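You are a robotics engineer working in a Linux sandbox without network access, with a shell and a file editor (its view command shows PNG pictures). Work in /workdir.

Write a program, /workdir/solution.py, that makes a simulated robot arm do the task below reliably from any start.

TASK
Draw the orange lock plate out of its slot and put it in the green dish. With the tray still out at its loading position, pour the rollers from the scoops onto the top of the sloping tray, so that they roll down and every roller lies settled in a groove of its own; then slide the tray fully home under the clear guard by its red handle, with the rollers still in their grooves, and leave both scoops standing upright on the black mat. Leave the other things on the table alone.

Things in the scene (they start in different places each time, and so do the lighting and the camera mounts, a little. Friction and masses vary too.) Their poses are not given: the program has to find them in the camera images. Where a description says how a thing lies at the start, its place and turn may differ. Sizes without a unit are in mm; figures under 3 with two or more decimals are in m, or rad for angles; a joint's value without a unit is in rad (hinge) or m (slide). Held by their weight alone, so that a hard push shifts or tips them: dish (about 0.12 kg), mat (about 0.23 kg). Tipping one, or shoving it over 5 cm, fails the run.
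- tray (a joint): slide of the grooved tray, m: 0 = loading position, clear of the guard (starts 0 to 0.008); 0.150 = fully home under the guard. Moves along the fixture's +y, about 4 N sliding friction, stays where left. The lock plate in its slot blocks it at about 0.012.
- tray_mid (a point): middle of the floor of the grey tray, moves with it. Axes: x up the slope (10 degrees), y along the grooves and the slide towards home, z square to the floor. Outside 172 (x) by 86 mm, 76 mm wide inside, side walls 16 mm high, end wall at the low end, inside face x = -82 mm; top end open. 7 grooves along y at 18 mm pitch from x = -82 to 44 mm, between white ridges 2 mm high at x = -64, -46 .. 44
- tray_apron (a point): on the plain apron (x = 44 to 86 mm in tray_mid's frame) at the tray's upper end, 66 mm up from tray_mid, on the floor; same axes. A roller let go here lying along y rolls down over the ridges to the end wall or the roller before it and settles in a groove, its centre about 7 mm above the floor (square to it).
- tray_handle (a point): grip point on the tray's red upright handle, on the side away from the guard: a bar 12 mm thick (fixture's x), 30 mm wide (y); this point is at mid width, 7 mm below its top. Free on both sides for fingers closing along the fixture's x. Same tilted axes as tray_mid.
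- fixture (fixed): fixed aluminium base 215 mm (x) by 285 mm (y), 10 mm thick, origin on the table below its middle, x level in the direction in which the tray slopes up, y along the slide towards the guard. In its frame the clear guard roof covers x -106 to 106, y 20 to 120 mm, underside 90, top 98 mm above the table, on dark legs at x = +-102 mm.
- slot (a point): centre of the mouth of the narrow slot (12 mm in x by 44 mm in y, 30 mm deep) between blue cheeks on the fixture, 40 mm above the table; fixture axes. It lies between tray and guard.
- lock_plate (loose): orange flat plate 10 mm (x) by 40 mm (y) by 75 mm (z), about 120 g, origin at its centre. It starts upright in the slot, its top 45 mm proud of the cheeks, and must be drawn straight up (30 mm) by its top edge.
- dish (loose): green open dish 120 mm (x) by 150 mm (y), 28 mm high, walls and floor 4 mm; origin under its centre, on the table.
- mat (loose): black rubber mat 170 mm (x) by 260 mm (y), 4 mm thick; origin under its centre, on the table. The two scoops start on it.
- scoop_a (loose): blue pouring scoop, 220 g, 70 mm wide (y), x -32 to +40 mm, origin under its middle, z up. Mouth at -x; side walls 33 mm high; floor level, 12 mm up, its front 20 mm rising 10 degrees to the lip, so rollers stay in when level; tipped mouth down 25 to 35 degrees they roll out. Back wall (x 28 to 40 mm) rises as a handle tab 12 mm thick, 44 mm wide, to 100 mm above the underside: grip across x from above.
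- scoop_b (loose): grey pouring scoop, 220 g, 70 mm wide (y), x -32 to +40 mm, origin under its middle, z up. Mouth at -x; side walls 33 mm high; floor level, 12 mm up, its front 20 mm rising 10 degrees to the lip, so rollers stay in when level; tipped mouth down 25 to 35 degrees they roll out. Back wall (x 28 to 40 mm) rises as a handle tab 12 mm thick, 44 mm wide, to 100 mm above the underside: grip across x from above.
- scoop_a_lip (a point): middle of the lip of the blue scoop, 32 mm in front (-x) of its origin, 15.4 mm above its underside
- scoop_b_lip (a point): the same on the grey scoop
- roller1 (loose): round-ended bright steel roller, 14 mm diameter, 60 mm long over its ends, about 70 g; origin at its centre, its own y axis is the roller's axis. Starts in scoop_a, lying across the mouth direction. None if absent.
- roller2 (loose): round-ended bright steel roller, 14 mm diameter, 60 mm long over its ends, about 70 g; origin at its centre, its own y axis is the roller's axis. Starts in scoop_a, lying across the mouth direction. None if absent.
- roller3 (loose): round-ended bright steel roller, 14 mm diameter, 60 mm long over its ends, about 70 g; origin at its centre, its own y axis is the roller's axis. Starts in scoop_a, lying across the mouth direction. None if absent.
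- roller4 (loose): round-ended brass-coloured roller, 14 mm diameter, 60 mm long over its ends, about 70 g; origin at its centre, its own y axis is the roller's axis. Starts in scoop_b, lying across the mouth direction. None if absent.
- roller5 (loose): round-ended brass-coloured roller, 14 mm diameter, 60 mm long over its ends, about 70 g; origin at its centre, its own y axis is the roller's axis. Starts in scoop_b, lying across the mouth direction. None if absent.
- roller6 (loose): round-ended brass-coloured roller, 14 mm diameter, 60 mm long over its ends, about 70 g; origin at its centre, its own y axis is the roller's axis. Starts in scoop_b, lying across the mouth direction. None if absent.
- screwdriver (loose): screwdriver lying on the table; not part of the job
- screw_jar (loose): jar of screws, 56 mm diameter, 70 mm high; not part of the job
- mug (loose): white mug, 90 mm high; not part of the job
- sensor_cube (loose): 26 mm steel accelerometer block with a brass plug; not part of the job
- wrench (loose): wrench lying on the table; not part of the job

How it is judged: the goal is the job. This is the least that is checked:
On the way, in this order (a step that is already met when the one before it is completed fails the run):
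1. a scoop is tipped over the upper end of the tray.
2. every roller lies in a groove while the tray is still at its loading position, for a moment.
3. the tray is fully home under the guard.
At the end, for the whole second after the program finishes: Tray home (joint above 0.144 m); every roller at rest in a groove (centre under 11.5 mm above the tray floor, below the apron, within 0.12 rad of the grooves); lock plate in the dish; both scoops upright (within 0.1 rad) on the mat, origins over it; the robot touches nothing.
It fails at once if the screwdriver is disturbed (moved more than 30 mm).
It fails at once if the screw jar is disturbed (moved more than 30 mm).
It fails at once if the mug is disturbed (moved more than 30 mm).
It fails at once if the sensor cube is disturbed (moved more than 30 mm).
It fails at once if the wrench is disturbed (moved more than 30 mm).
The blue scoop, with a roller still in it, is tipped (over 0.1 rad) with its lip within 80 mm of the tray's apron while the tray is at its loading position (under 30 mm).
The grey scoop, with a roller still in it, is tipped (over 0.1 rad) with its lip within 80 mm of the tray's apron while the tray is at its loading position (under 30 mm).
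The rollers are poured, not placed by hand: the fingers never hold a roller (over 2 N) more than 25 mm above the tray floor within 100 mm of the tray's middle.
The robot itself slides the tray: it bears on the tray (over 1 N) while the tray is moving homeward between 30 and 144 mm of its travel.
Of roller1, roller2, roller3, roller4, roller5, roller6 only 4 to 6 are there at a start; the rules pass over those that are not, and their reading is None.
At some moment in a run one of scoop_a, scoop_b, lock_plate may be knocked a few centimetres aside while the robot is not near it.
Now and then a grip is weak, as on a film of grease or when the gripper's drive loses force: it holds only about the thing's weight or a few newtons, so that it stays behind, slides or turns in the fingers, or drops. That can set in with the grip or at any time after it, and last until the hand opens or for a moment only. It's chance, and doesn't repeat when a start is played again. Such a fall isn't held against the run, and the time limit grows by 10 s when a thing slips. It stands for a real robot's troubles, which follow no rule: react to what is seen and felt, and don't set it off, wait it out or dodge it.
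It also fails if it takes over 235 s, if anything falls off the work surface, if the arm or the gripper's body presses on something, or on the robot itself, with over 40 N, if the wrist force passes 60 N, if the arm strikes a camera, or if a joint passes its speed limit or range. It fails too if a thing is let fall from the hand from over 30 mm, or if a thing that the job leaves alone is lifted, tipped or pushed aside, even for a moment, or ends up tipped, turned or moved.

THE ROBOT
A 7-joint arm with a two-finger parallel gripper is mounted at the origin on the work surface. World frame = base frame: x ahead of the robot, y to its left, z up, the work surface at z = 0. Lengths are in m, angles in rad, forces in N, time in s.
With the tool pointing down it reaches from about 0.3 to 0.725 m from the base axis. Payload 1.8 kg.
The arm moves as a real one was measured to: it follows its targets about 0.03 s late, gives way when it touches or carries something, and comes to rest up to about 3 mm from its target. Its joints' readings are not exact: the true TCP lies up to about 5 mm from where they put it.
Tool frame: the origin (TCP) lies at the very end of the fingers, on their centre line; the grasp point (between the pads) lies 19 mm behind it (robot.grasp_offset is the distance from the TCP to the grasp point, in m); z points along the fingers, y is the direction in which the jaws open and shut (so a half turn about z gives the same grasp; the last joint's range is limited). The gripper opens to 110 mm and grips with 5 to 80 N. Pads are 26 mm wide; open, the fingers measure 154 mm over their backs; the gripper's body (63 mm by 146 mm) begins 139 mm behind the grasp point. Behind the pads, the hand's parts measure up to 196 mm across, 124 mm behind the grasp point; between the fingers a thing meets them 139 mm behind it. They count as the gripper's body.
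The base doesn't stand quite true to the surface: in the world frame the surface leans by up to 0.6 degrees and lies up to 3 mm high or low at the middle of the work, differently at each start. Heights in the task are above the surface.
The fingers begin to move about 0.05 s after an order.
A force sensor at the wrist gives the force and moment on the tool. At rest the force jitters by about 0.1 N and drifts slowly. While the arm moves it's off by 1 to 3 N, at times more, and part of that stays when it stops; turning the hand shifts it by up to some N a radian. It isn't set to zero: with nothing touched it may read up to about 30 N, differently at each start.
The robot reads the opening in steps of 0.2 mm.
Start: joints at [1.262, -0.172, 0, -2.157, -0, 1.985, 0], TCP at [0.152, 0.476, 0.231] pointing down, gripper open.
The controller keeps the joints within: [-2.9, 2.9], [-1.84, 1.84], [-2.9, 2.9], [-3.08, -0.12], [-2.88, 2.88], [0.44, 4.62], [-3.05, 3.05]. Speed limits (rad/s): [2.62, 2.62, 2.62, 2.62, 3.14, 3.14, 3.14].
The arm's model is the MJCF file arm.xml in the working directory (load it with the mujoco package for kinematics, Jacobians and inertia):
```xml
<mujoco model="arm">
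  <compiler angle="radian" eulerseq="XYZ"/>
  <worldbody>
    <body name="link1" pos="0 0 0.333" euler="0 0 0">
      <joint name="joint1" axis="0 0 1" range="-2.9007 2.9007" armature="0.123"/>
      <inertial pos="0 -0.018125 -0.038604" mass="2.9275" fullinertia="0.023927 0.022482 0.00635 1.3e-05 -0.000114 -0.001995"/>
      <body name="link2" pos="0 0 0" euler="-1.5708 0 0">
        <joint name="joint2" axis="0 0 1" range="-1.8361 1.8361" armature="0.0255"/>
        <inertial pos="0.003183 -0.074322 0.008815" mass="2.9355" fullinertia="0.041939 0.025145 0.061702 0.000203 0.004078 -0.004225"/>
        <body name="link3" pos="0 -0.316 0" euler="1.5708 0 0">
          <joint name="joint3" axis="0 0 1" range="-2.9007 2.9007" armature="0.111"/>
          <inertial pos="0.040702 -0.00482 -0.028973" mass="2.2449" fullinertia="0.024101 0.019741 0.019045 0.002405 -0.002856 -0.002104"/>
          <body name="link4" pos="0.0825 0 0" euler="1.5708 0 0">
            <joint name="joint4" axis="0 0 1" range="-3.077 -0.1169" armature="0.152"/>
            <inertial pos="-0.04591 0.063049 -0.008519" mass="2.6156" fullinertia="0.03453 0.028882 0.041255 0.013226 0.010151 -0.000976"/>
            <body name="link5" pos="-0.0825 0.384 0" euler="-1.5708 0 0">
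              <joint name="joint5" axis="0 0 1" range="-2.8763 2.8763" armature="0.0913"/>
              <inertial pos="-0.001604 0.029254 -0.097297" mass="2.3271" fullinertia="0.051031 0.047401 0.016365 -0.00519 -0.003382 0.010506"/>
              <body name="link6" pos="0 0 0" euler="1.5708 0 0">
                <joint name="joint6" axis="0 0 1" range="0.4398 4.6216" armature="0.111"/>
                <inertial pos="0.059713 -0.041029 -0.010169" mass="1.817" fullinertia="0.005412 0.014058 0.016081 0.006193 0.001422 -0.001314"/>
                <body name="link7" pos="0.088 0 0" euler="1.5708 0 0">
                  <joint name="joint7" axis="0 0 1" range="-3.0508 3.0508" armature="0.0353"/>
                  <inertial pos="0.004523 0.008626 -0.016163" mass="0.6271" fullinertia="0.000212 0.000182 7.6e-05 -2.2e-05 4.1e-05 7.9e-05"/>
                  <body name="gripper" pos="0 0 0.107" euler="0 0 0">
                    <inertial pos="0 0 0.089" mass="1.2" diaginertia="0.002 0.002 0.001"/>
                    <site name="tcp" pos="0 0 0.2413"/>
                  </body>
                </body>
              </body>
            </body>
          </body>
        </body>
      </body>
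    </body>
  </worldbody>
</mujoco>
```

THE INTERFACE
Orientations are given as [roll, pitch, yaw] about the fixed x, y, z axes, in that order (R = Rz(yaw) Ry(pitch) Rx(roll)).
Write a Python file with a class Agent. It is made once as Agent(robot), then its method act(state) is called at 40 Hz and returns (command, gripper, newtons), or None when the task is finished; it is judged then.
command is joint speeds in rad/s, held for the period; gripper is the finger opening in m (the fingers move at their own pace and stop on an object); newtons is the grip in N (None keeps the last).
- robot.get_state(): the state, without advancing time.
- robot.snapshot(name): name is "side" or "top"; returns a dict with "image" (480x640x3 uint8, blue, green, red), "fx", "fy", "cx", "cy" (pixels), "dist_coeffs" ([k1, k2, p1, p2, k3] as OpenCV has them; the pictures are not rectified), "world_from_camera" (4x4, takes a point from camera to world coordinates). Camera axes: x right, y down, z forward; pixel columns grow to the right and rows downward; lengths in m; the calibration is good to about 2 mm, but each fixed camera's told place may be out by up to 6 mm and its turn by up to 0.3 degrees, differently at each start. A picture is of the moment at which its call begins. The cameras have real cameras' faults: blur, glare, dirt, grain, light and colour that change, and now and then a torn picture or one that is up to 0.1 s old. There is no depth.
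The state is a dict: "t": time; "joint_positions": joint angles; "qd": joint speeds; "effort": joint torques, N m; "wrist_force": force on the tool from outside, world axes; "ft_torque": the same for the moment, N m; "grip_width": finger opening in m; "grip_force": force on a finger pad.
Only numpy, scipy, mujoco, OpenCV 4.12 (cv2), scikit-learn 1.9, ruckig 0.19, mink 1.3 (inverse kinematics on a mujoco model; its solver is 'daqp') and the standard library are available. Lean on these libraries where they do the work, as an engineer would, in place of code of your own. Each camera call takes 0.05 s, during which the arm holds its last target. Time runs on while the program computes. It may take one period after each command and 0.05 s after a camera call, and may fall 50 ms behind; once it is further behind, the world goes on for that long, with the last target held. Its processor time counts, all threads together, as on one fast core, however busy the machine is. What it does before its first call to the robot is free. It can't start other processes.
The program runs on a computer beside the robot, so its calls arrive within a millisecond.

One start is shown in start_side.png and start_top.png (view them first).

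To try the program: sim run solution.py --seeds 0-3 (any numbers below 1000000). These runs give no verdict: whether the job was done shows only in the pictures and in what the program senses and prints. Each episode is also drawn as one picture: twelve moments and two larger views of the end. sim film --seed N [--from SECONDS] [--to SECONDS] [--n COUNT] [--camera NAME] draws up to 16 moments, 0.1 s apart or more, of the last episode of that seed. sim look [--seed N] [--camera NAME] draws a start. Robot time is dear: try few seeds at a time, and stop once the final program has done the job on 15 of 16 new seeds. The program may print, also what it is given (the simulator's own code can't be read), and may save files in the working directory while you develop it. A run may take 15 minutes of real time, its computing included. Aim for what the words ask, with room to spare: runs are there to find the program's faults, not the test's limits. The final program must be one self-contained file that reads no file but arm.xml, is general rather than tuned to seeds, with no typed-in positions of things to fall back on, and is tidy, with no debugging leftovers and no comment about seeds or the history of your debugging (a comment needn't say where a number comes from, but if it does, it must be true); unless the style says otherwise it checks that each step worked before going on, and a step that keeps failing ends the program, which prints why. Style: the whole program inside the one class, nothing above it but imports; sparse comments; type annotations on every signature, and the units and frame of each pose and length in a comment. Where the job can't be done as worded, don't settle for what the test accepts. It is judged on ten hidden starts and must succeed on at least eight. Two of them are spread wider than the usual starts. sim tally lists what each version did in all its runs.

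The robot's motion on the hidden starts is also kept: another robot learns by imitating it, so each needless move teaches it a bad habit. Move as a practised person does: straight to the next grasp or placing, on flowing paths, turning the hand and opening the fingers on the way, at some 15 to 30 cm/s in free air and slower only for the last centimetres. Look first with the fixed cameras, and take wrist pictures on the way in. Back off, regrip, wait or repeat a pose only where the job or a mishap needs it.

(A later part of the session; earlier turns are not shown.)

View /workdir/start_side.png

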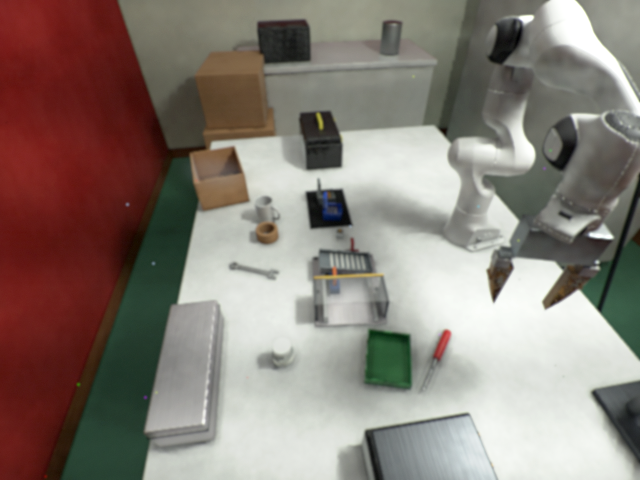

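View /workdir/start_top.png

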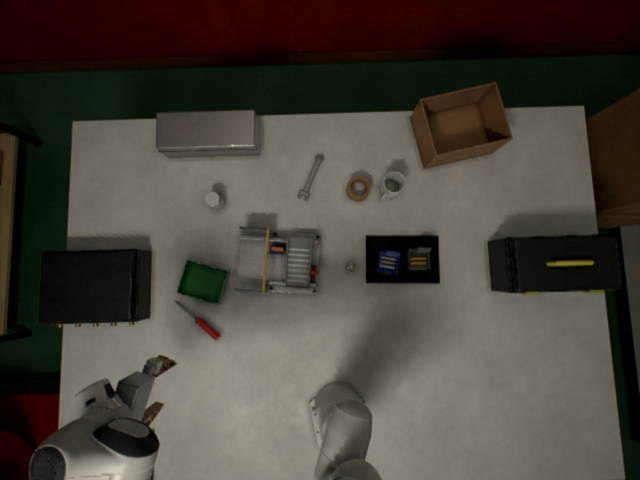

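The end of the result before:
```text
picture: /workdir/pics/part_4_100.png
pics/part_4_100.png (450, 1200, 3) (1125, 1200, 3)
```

```bash
cd /workdir; cat > dev/ends.py <<'E'
import cv2,glob,os,sys,numpy as np
o=[]
for s in sys.argv[1:]:
    im=cv2.imread(max(glob.glob(f'/workdir/pics/film_*_{s}.png'),key=os.path.getmtime))
    z=lambda a,k:cv2.resize(a,None,fx=k,fy=k,interpolation=cv2.INTER_CUBIC)
    top=z(im[820:970,140:460],3); side=z(im[820:1045,820:1020],2)
    r=np.hstack([top,side]); r=np.uint8(255*(r/255)**.75); cv2.putText(r,s,(5,25),0,.8,(0,255,255),2); o.append(r)
cv2.imwrite('/workdir/dev/t1.png',np.vstack(o[:4])); cv2.imwrite('/workdir/dev/t2.png',np.vstack(o[4:] or o))
E
python dev/ends.py $(seq 100 107)
```

View /workdir/dev/t1.png

View /workdir/dev/t2.png

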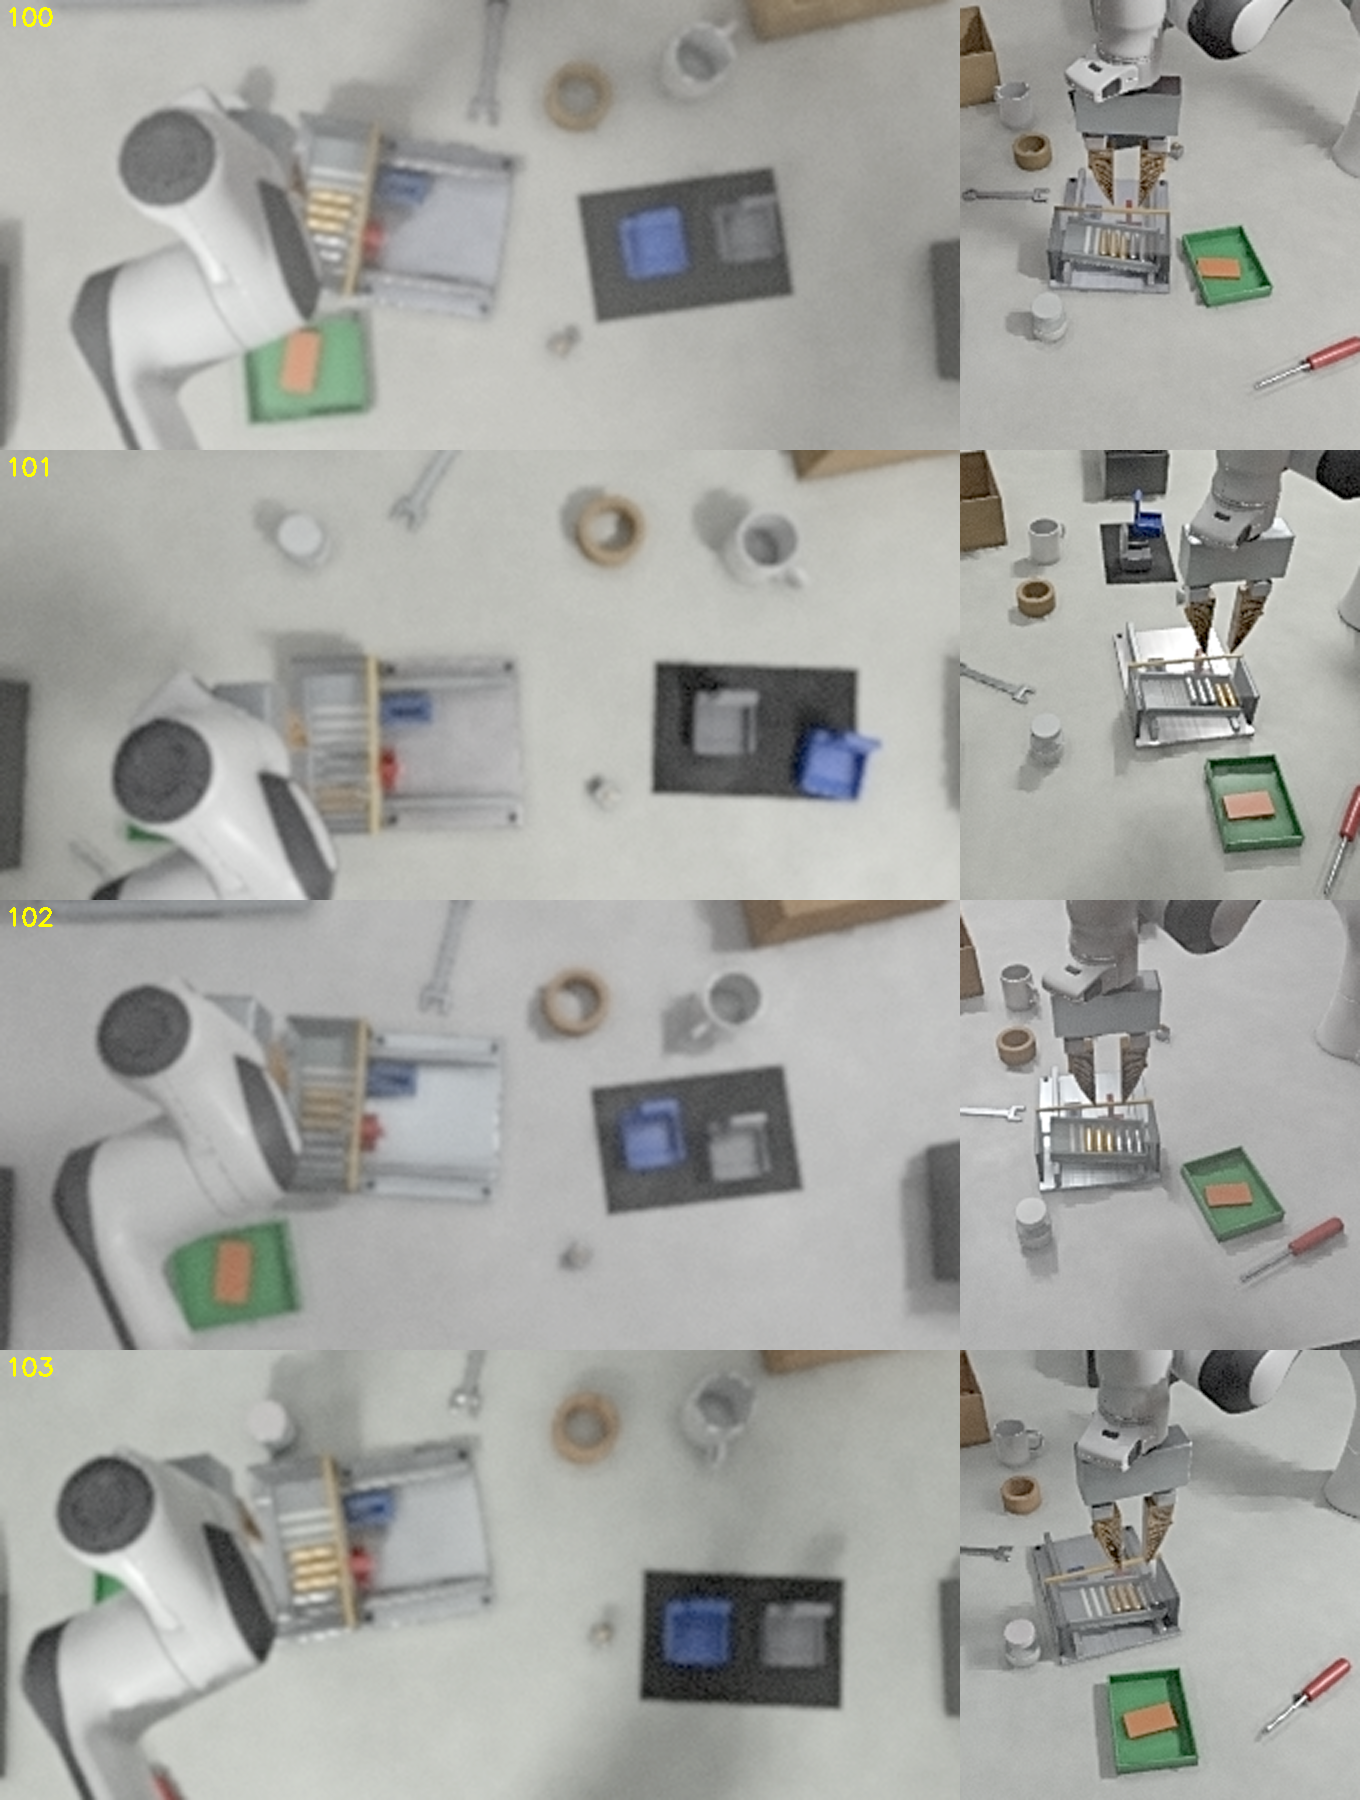

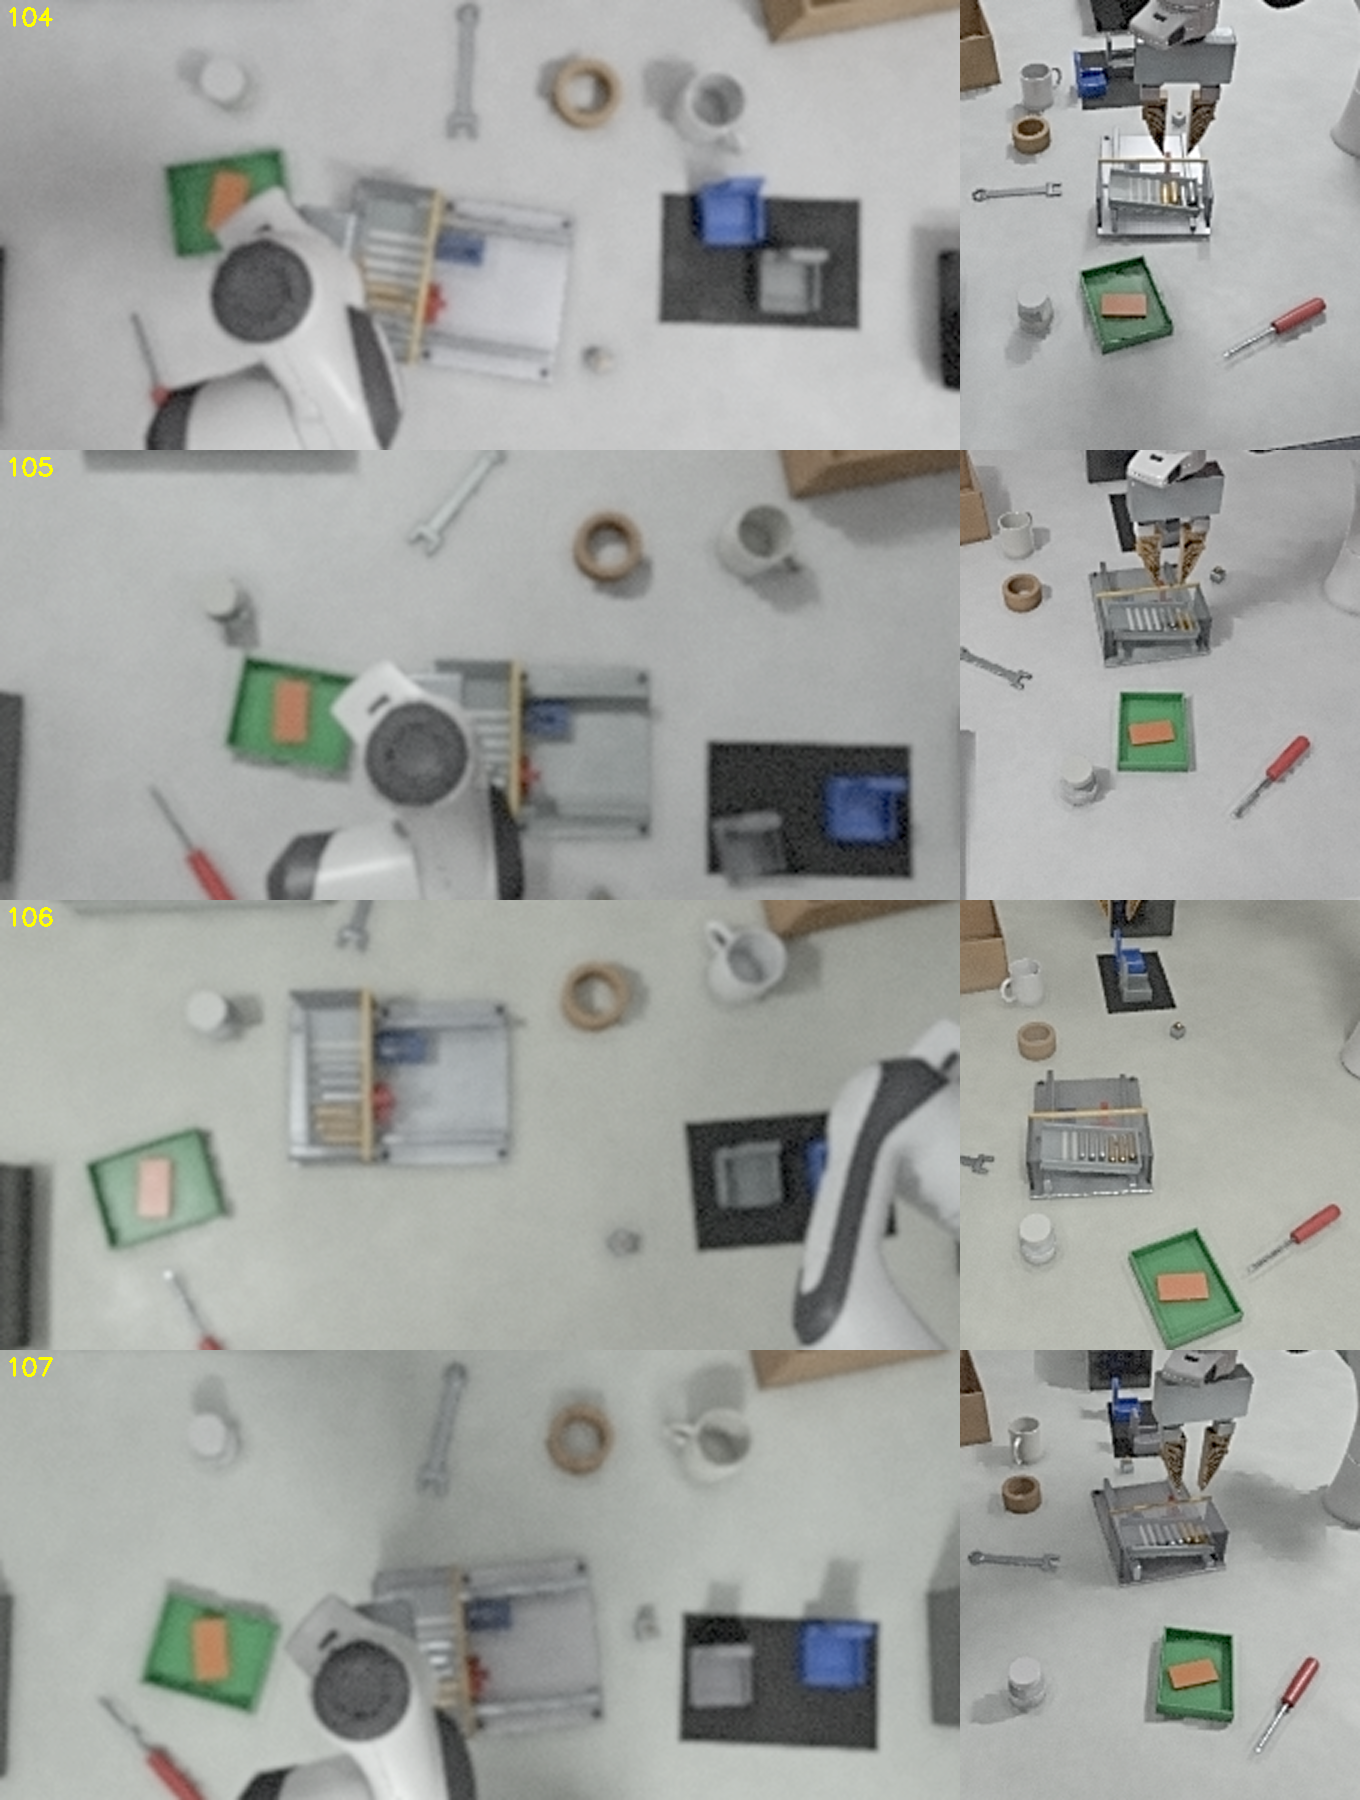

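```bash
cd /workdir; sim run solution.py --seeds 108-115 2>&1 | grep -v drawn | tee dev/fin2.txt; python dev/ends.py $(seq 108 115); sim tally | tail -4
```

View /workdir/dev/t1.png

View /workdir/dev/t2.png

```text
seed 108: ran (51.18 s, 0.5 s of it while the program computed)
  peaks (forces smoothed over 0.04 s; joint_speed as a share of its limit): {'wrist_N': 8.85, 'joint_speed': 0.74}
  printed:
    Done.
seed 109: ran (53.79 s, 0.62 s of it while the program computed)
  peaks (forces smoothed over 0.04 s; joint_speed as a share of its limit): {'wrist_N': 10.01, 'joint_speed': 0.54}
  printed:
    The grip went weak; gripping again.
    Done.
seed 110: ran (51.27 s, 0.94 s of it while the program computed)
  peaks (forces smoothed over 0.04 s; joint_speed as a share of its limit): {'wrist_N': 7.56, 'joint_speed': 0.64}
  printed:
    Done.
seed 111: ran (61.32 s, 0.64 s of it while the program computed)
  peaks (forces smoothed over 0.04 s; joint_speed as a share of its limit): {'wrist_N': 9.89, 'joint_speed': 0.73}
  printed:
    Done.
seed 112: ran (50.51 s, 0.81 s of it while the program computed)
  peaks (forces smoothed over 0.04 s; joint_speed as a share of its limit): {'wrist_N': 9.23, 'joint_speed': 0.74}
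  printed:
    The grip went weak; gripping again.
    The grip went weak; gripping again.
    Done.
seed 113: ran (47.52 s, 0.37 s of it while the program computed)
  peaks (forces smoothed over 0.04 s; joint_speed as a share of its limit): {'wrist_N': 11.72, 'joint_speed': 0.7}
  printed:
    Done.
seed 114: ran (47.9 s, 0.38 s of it while the program computed)
  peaks (forces smoothed over 0.04 s; joint_speed as a share of its limit): {'wrist_N': 10.54, 'joint_speed': 0.56}
  printed:
    Done.
seed 115: ran (48.48 s, 0.78 s of it while the program computed)
  peaks (forces smoothed over 0.04 s; joint_speed as a share of its limit): {'wrist_N': 10.65, 'joint_speed': 0.73}
  printed:
    Done.
8 run
version 12, dev/emu.py: 4 runs, on seeds 24-27; peak wrist force 12 N, highest fall 11 mm, largest shift of a thing to be left alone 0 mm
version 13, dev/emu.py: 2 runs, on seeds 23,25; peak wrist force 10 N, highest fall 11 mm, largest shift of a thing to be left alone 0 mm
version 14, dev/emu.py: 1 runs, on seeds 28; peak wrist force 11 N, highest fall 10 mm, largest shift of a thing to be left alone 0 mm
version 15, solution.py as it stands: 16 runs, on seeds 100-115; peak wrist force 13 N, highest fall 12 mm, largest shift of a thing to be left alone 0 mm
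```

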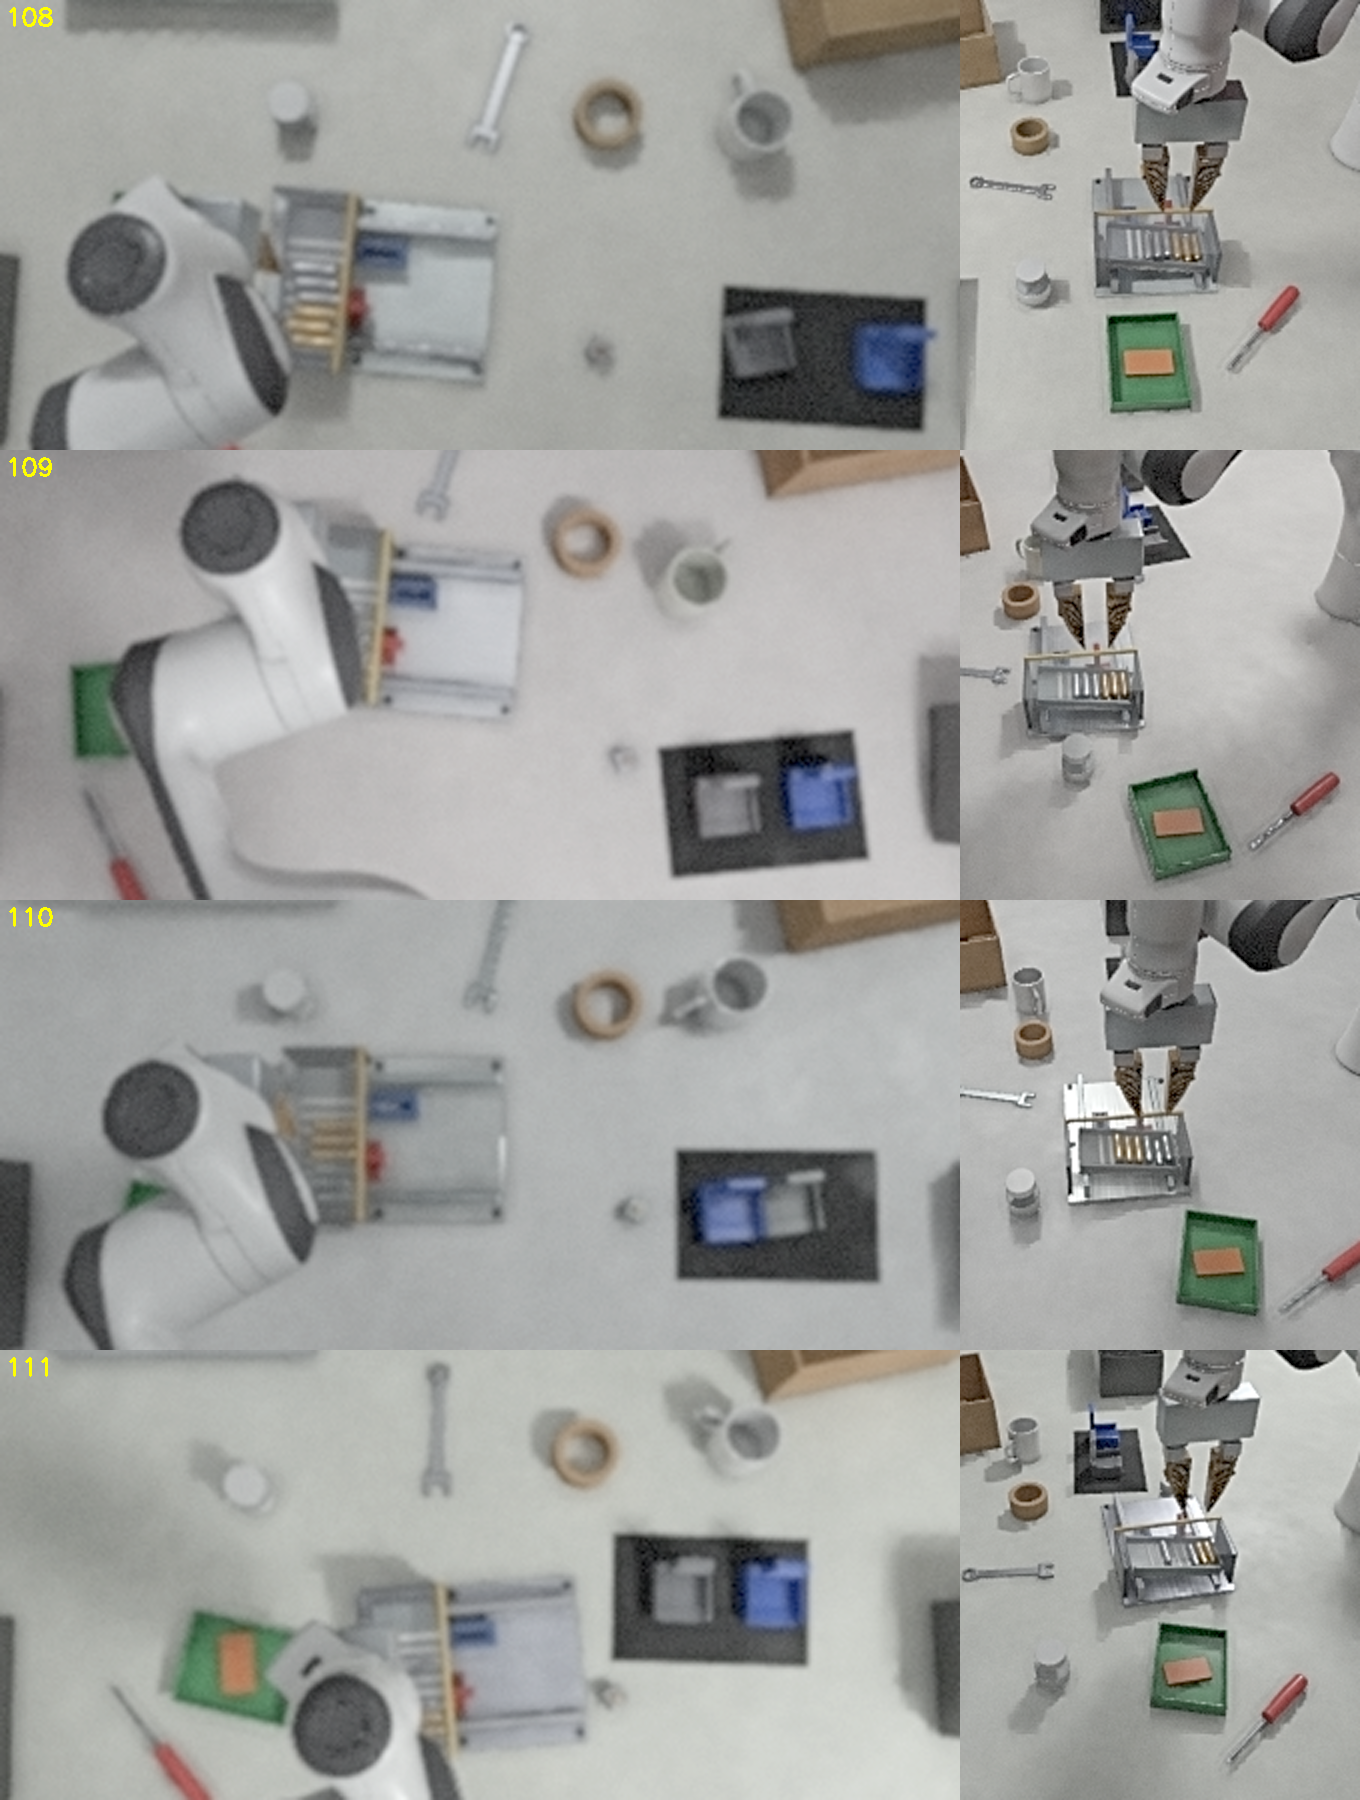

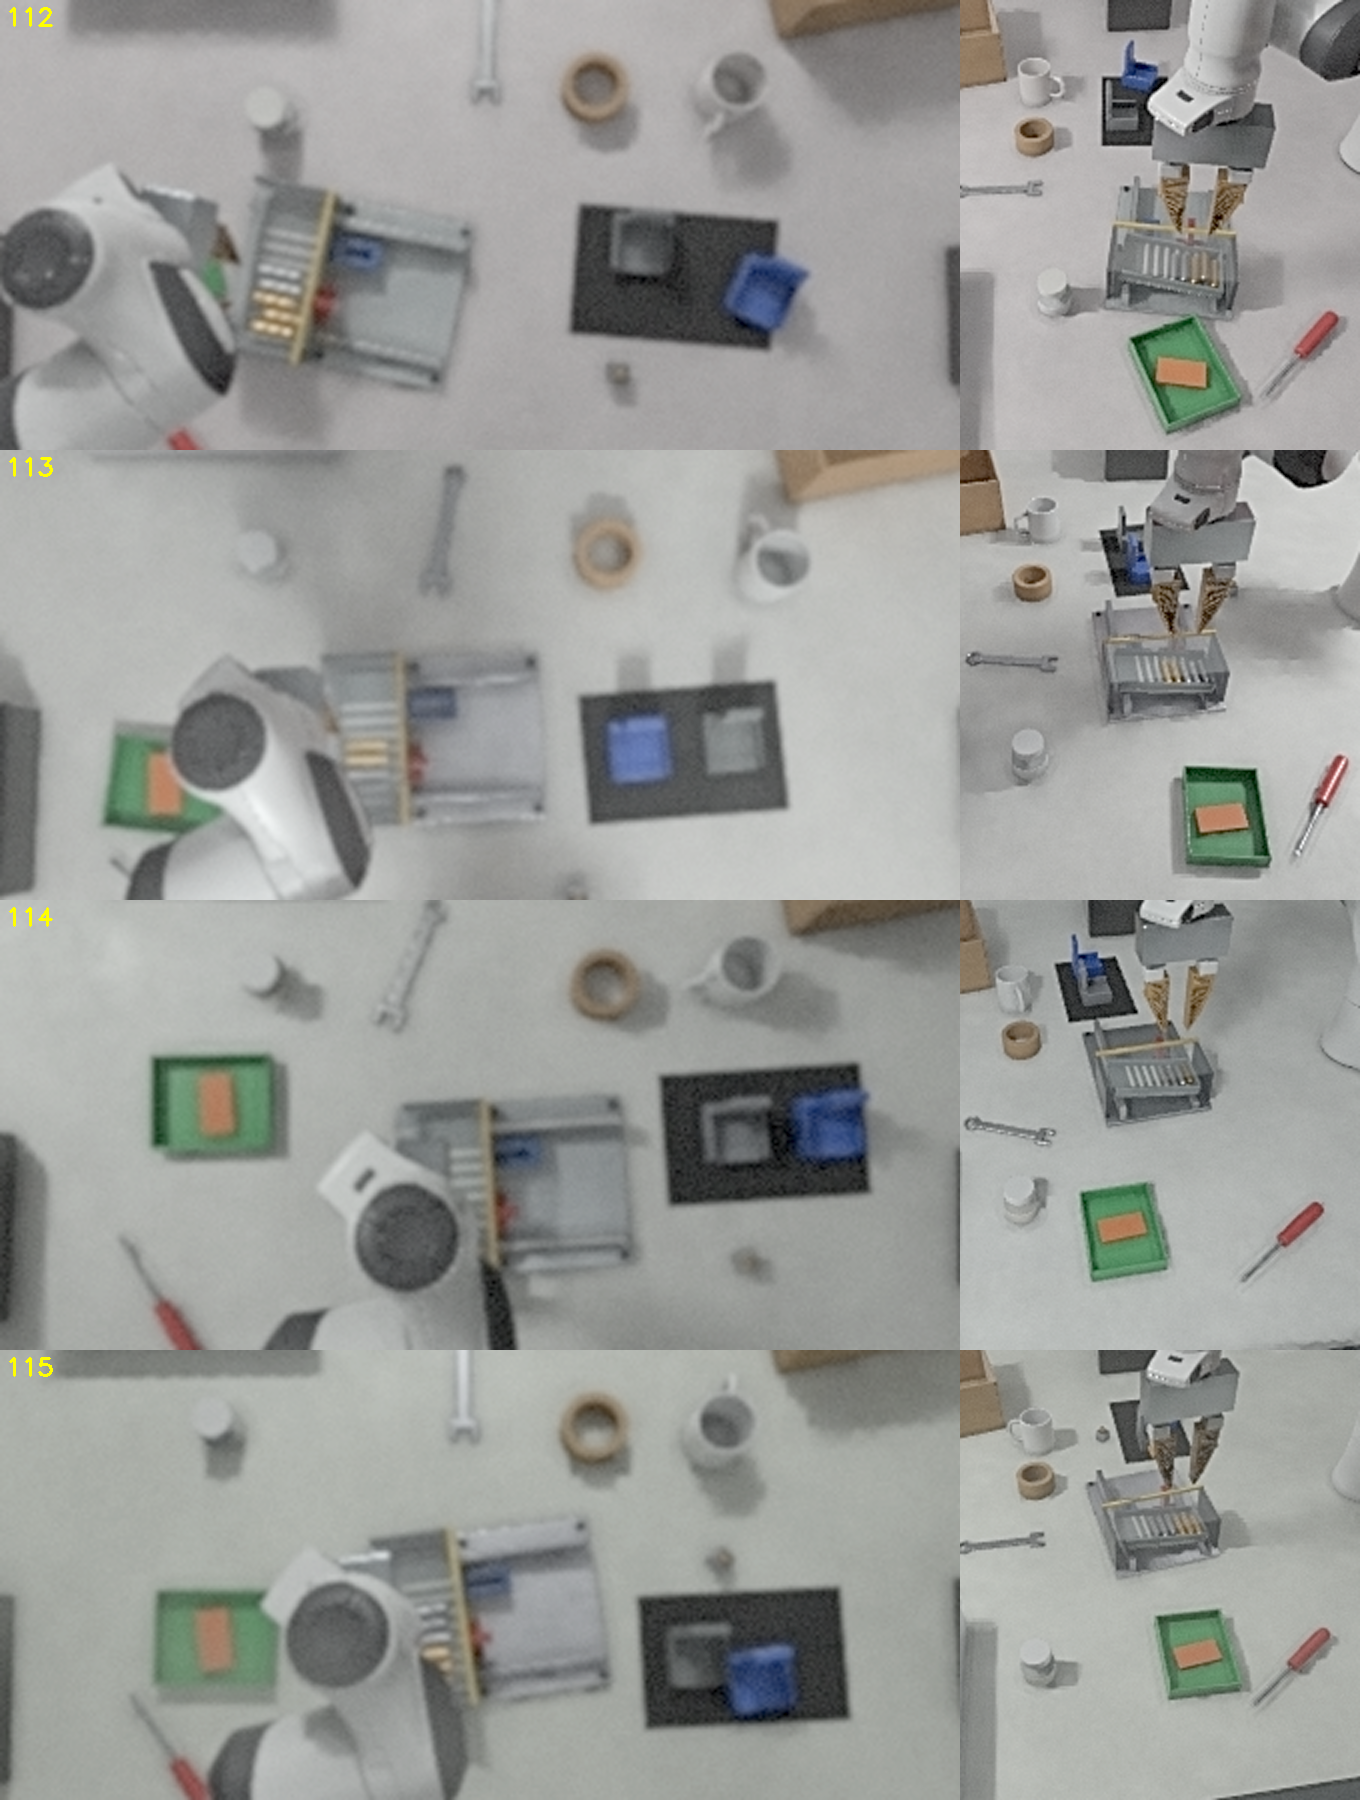

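```bash
cd /workdir; python - <<'E'
import cv2,glob,os,numpy as np
C={100:(1110,245),101:(1200,695),102:(1100,1140),103:(1110,1600),104:(1155,192),105:(1155,620),106:(1095,1148),107:(1170,1535),108:(1155,245),109:(1088,686),110:(1135,1148),111:(1175,1555),112:(1172,265),113:(1165,670),114:(1155,1076),115:(1160,1524)}
o=[]
for s,(x,y) in C.items():
    im=cv2.imread(max(glob.glob(f'pics/film_*_{s}.png'),key=os.path.getmtime)); u=820+(x-960)//2; v=820+(y%450)//2
    r=cv2.resize(im[v-20:v+20,u-33:u+33],None,fx=6,fy=6,interpolation=cv2.INTER_LANCZOS4); r=cv2.normalize(r,None,0,255,cv2.NORM_MINMAX); cv2.putText(r,str(s),(5,20),0,.6,(0,255,255),2); o.append(r)
cv2.imwrite('dev/t1.png',np.vstack([np.hstack(o[i:i+4]) for i in range(0,16,4)]))
E
sim film --seed 111 --from 36 --to 58 --n 16 --camera side; sed -n '/def find_scoop/,/def count_load/p' solution.py; grep -n "open(\|pickle\|print(" solution.py
```

View /workdir/dev/t1.png

```text
picture: /workdir/pics/part_5_111.png
    def find_scoop(self, view: View, paint: int) -> Steps:
        """World [x, y (m), yaw (rad)] of an upright scoop, or None.

        It is sought where it was last, then on the mat, then on the table around that place.
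        """
        mat = self.mat_model(self.mat)

        def model(scoop: np.ndarray) -> Agent.Parts:
            return self.scoop_model(self.scoop_pose(scoop), paint)

        def fit(guess: np.ndarray) -> Agent.Steps:
            return self.refine(view, lambda scoop: mat + model(scoop), guess, [.001, .001, .025], (self.BLACK,))

        best = None, 0.17
        last = self.scoops.get(paint)
        if last is not None:
            place, quality = yield from fit(last)
            shift = np.linalg.norm((place - last) * [1, 1, 0.03])
            if quality > 0.22 and shift < 0.002:
                return last
            if quality > 0.45:
                return place
            if not self.loads[paint] and quality > 0.22 and shift < 0.008:
                best = place, quality
        free = np.ones(view["image"].shape[:2], bool)
        for other, place in self.scoops.items():
            if other != paint:
                free &= ~self.outline(view, model(place), 0)
        grounds = [(view | {"mask": free & self.outline(view, mat, -2)}, self.BLACK, self.corners(mat))]
        if last is not None:
            # Dividing by the first picture leaves only what has newly come onto the table.
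            new = np.minimum((view["image"] + 0.05) / (self.first_view["image"] + 0.05), 1.1)
            around = np.array([[-0.15, -0.15, 0], [0.15, 0.15, 0]]) + [*last[:2], 0]
            grounds.append((view | {"image": new, "mask": free & ~self.outline(view, mat, 2)}, self.TABLE, around))
        body = self.COLOURS[paint]
        rollers = (.55, .45, .4) if paint == self.BLUE else (.3, .42, .5)
        colours = ({self.WALL: body, self.NEAR_WALL: body, self.TAB: body}
                   | {self.STRIPE + i: rollers if self.loads.get(paint, 1) else body for i in range(8)})
        for turn in np.radians([0, 90, -90, 180]):
            yaws = (self.mat if last is None else last)[2] + turn + np.radians(range(-40, 41, 10))
            for ground_view, ground, area in grounds:
                score, rough = yield from self.search(ground_view, model, area + [0, 0, 0.02], yaws, 8,
                                                      colours | {self.TABLE: self.COLOURS[ground]})
                place, quality = yield from fit(rough)
                if score < 0.35 or self.within(self.fixture, place, (0.107, 0.15)):
                    continue
                quality -= 0.1 * bool(turn) + 0.08 * (ground == self.TABLE)
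                best = max(best, (place, quality), key=lambda item: item[1])
                if best[1] > 0.4:
                    break
            if best[1] > 0.25:
                break
        if best[0] is None:
            return None
        fits = []
        for side in (0, -0.004, 0.004):  # scoop y, m; a fit can lock onto the wrong edge of a side wall
            fits.append((yield from fit(self.at(self.level(best[0]), [0, side, 0])[[0, 1, 5]])))
        return max(fits, key=lambda item: item[1])[0]

    def count_load(self, view: View, paint: int) -> int:
133:            print(f"Stopped: {reason}.")
299:            print("The grip is weak; gripping again.")
312:            print("The grip went weak; gripping again.")
366:        print("Done.")
379:                print(f"{reason}.")
557:            print("Something is in the way on the mat.")
593:                print("The arm hides the tray, so the rollers cannot be checked.")
```

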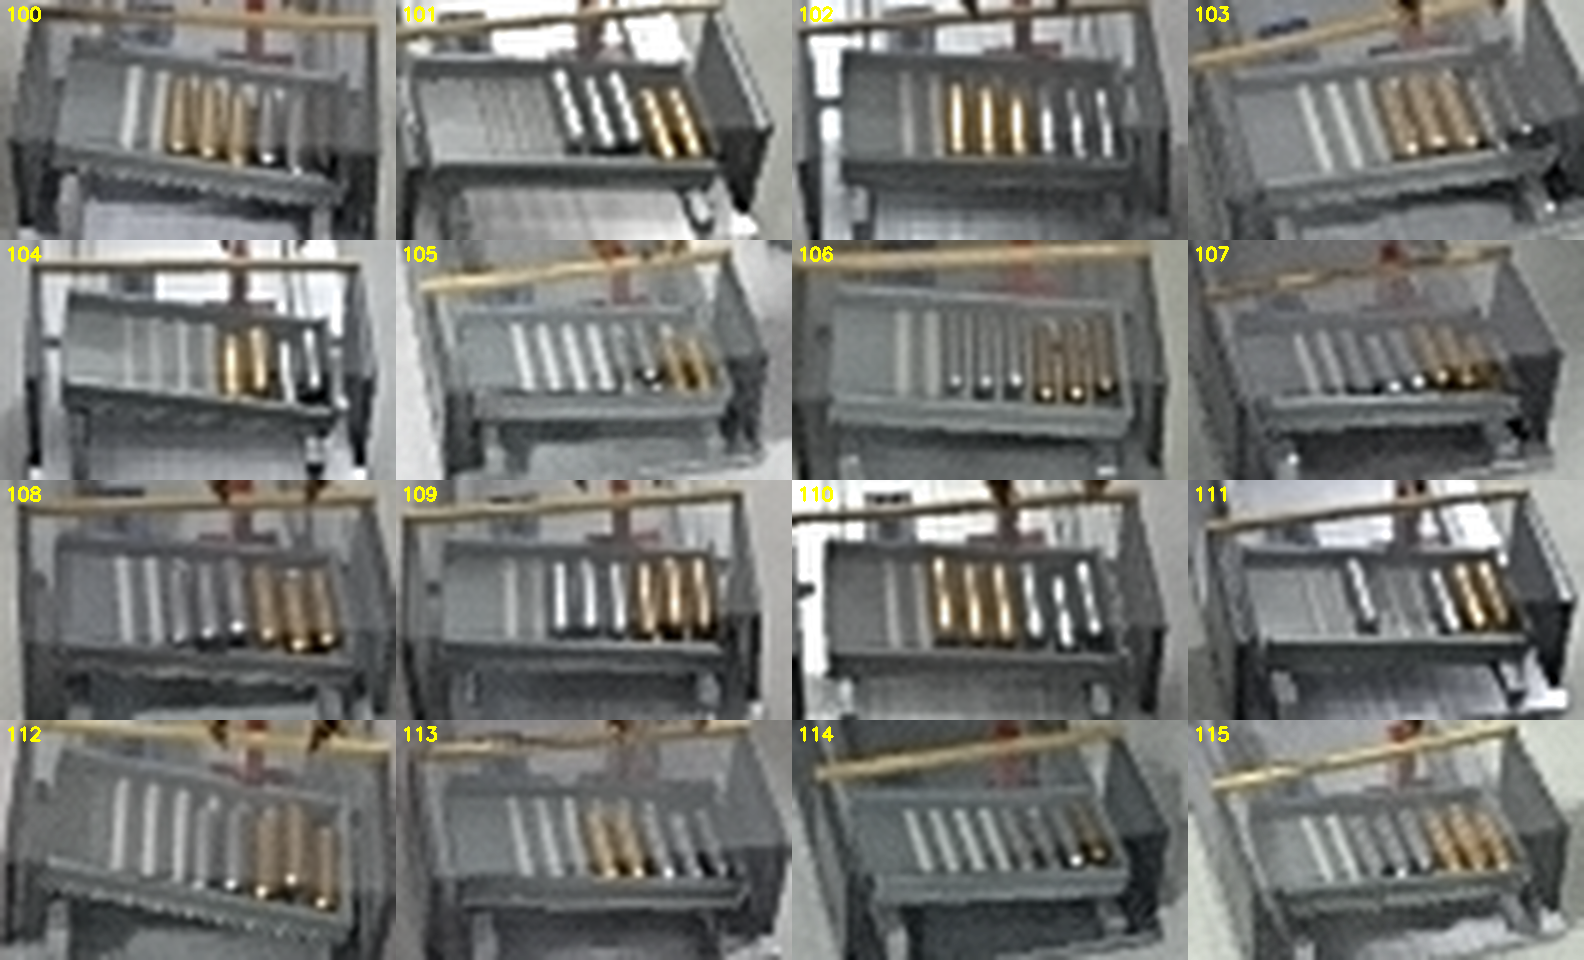

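View /workdir/pics/part_5_111.png

```bash
cd /workdir; sim tally | tail -6; python - <<'E'
import ast
t=ast.parse(open('solution.py').read())
print([type(n).__name__ for n in t.body if not isinstance(n,(ast.Import,ast.ImportFrom))])
print([f.name for f in ast.walk(t) if isinstance(f,ast.FunctionDef) and (f.returns is None or any(a.annotation is None and a.arg!='self' for a in f.args.args))])
E
```

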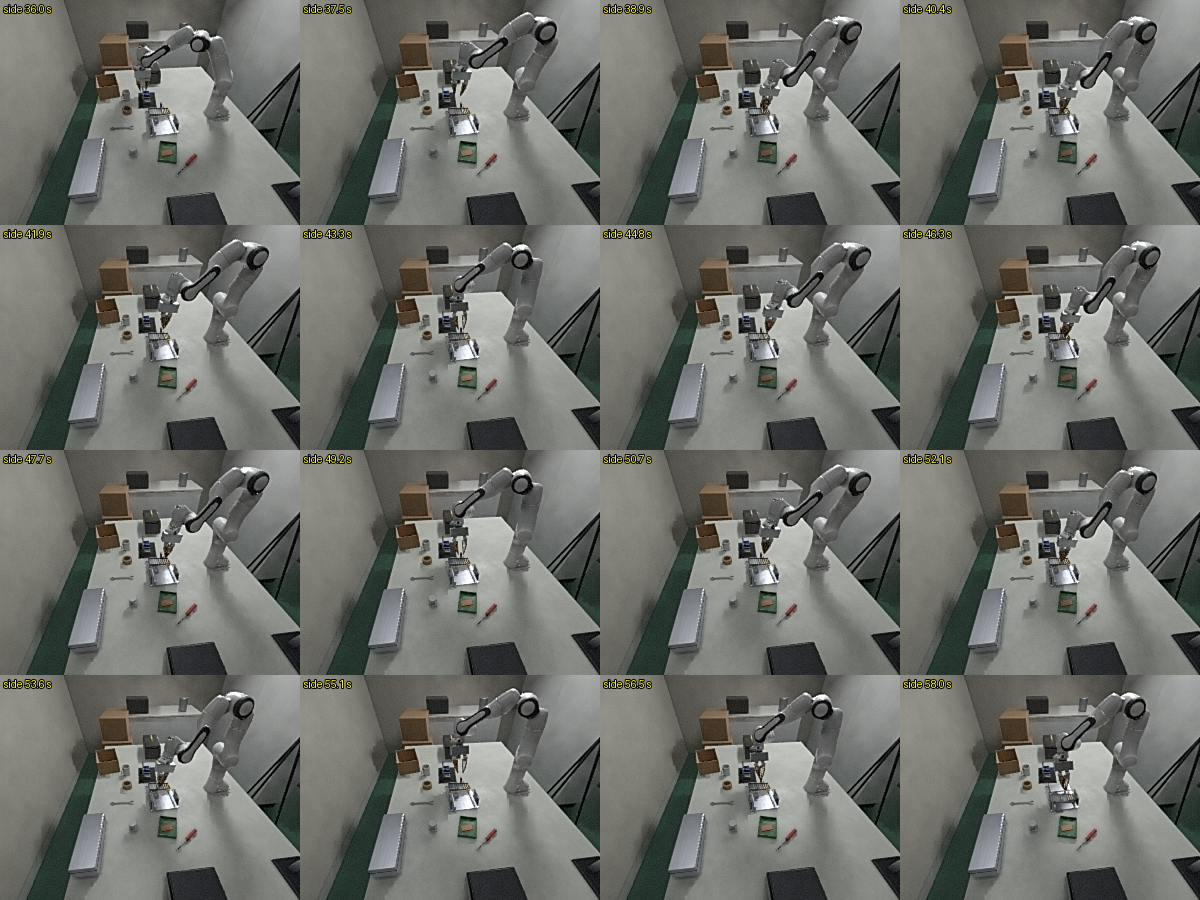

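```text
version 10, dev/emu.py: 5 runs, on seeds 20-24; peak wrist force 12 N, highest fall 91 mm, largest shift of a thing to be left alone 0 mm
version 11, dev/run.py: 4 runs, on seeds 24-27; peak wrist force 20 N, highest fall 12 mm, largest shift of a thing to be left alone 0 mm
version 12, dev/emu.py: 4 runs, on seeds 24-27; peak wrist force 12 N, highest fall 11 mm, largest shift of a thing to be left alone 0 mm
version 13, dev/emu.py: 2 runs, on seeds 23,25; peak wrist force 10 N, highest fall 11 mm, largest shift of a thing to be left alone 0 mm
version 14, dev/emu.py: 1 runs, on seeds 28; peak wrist force 11 N, highest fall 10 mm, largest shift of a thing to be left alone 0 mm
version 15, solution.py as it stands: 16 runs, on seeds 100-115; peak wrist force 13 N, highest fall 12 mm, largest shift of a thing to be left alone 0 mm
['ClassDef']
[]
```

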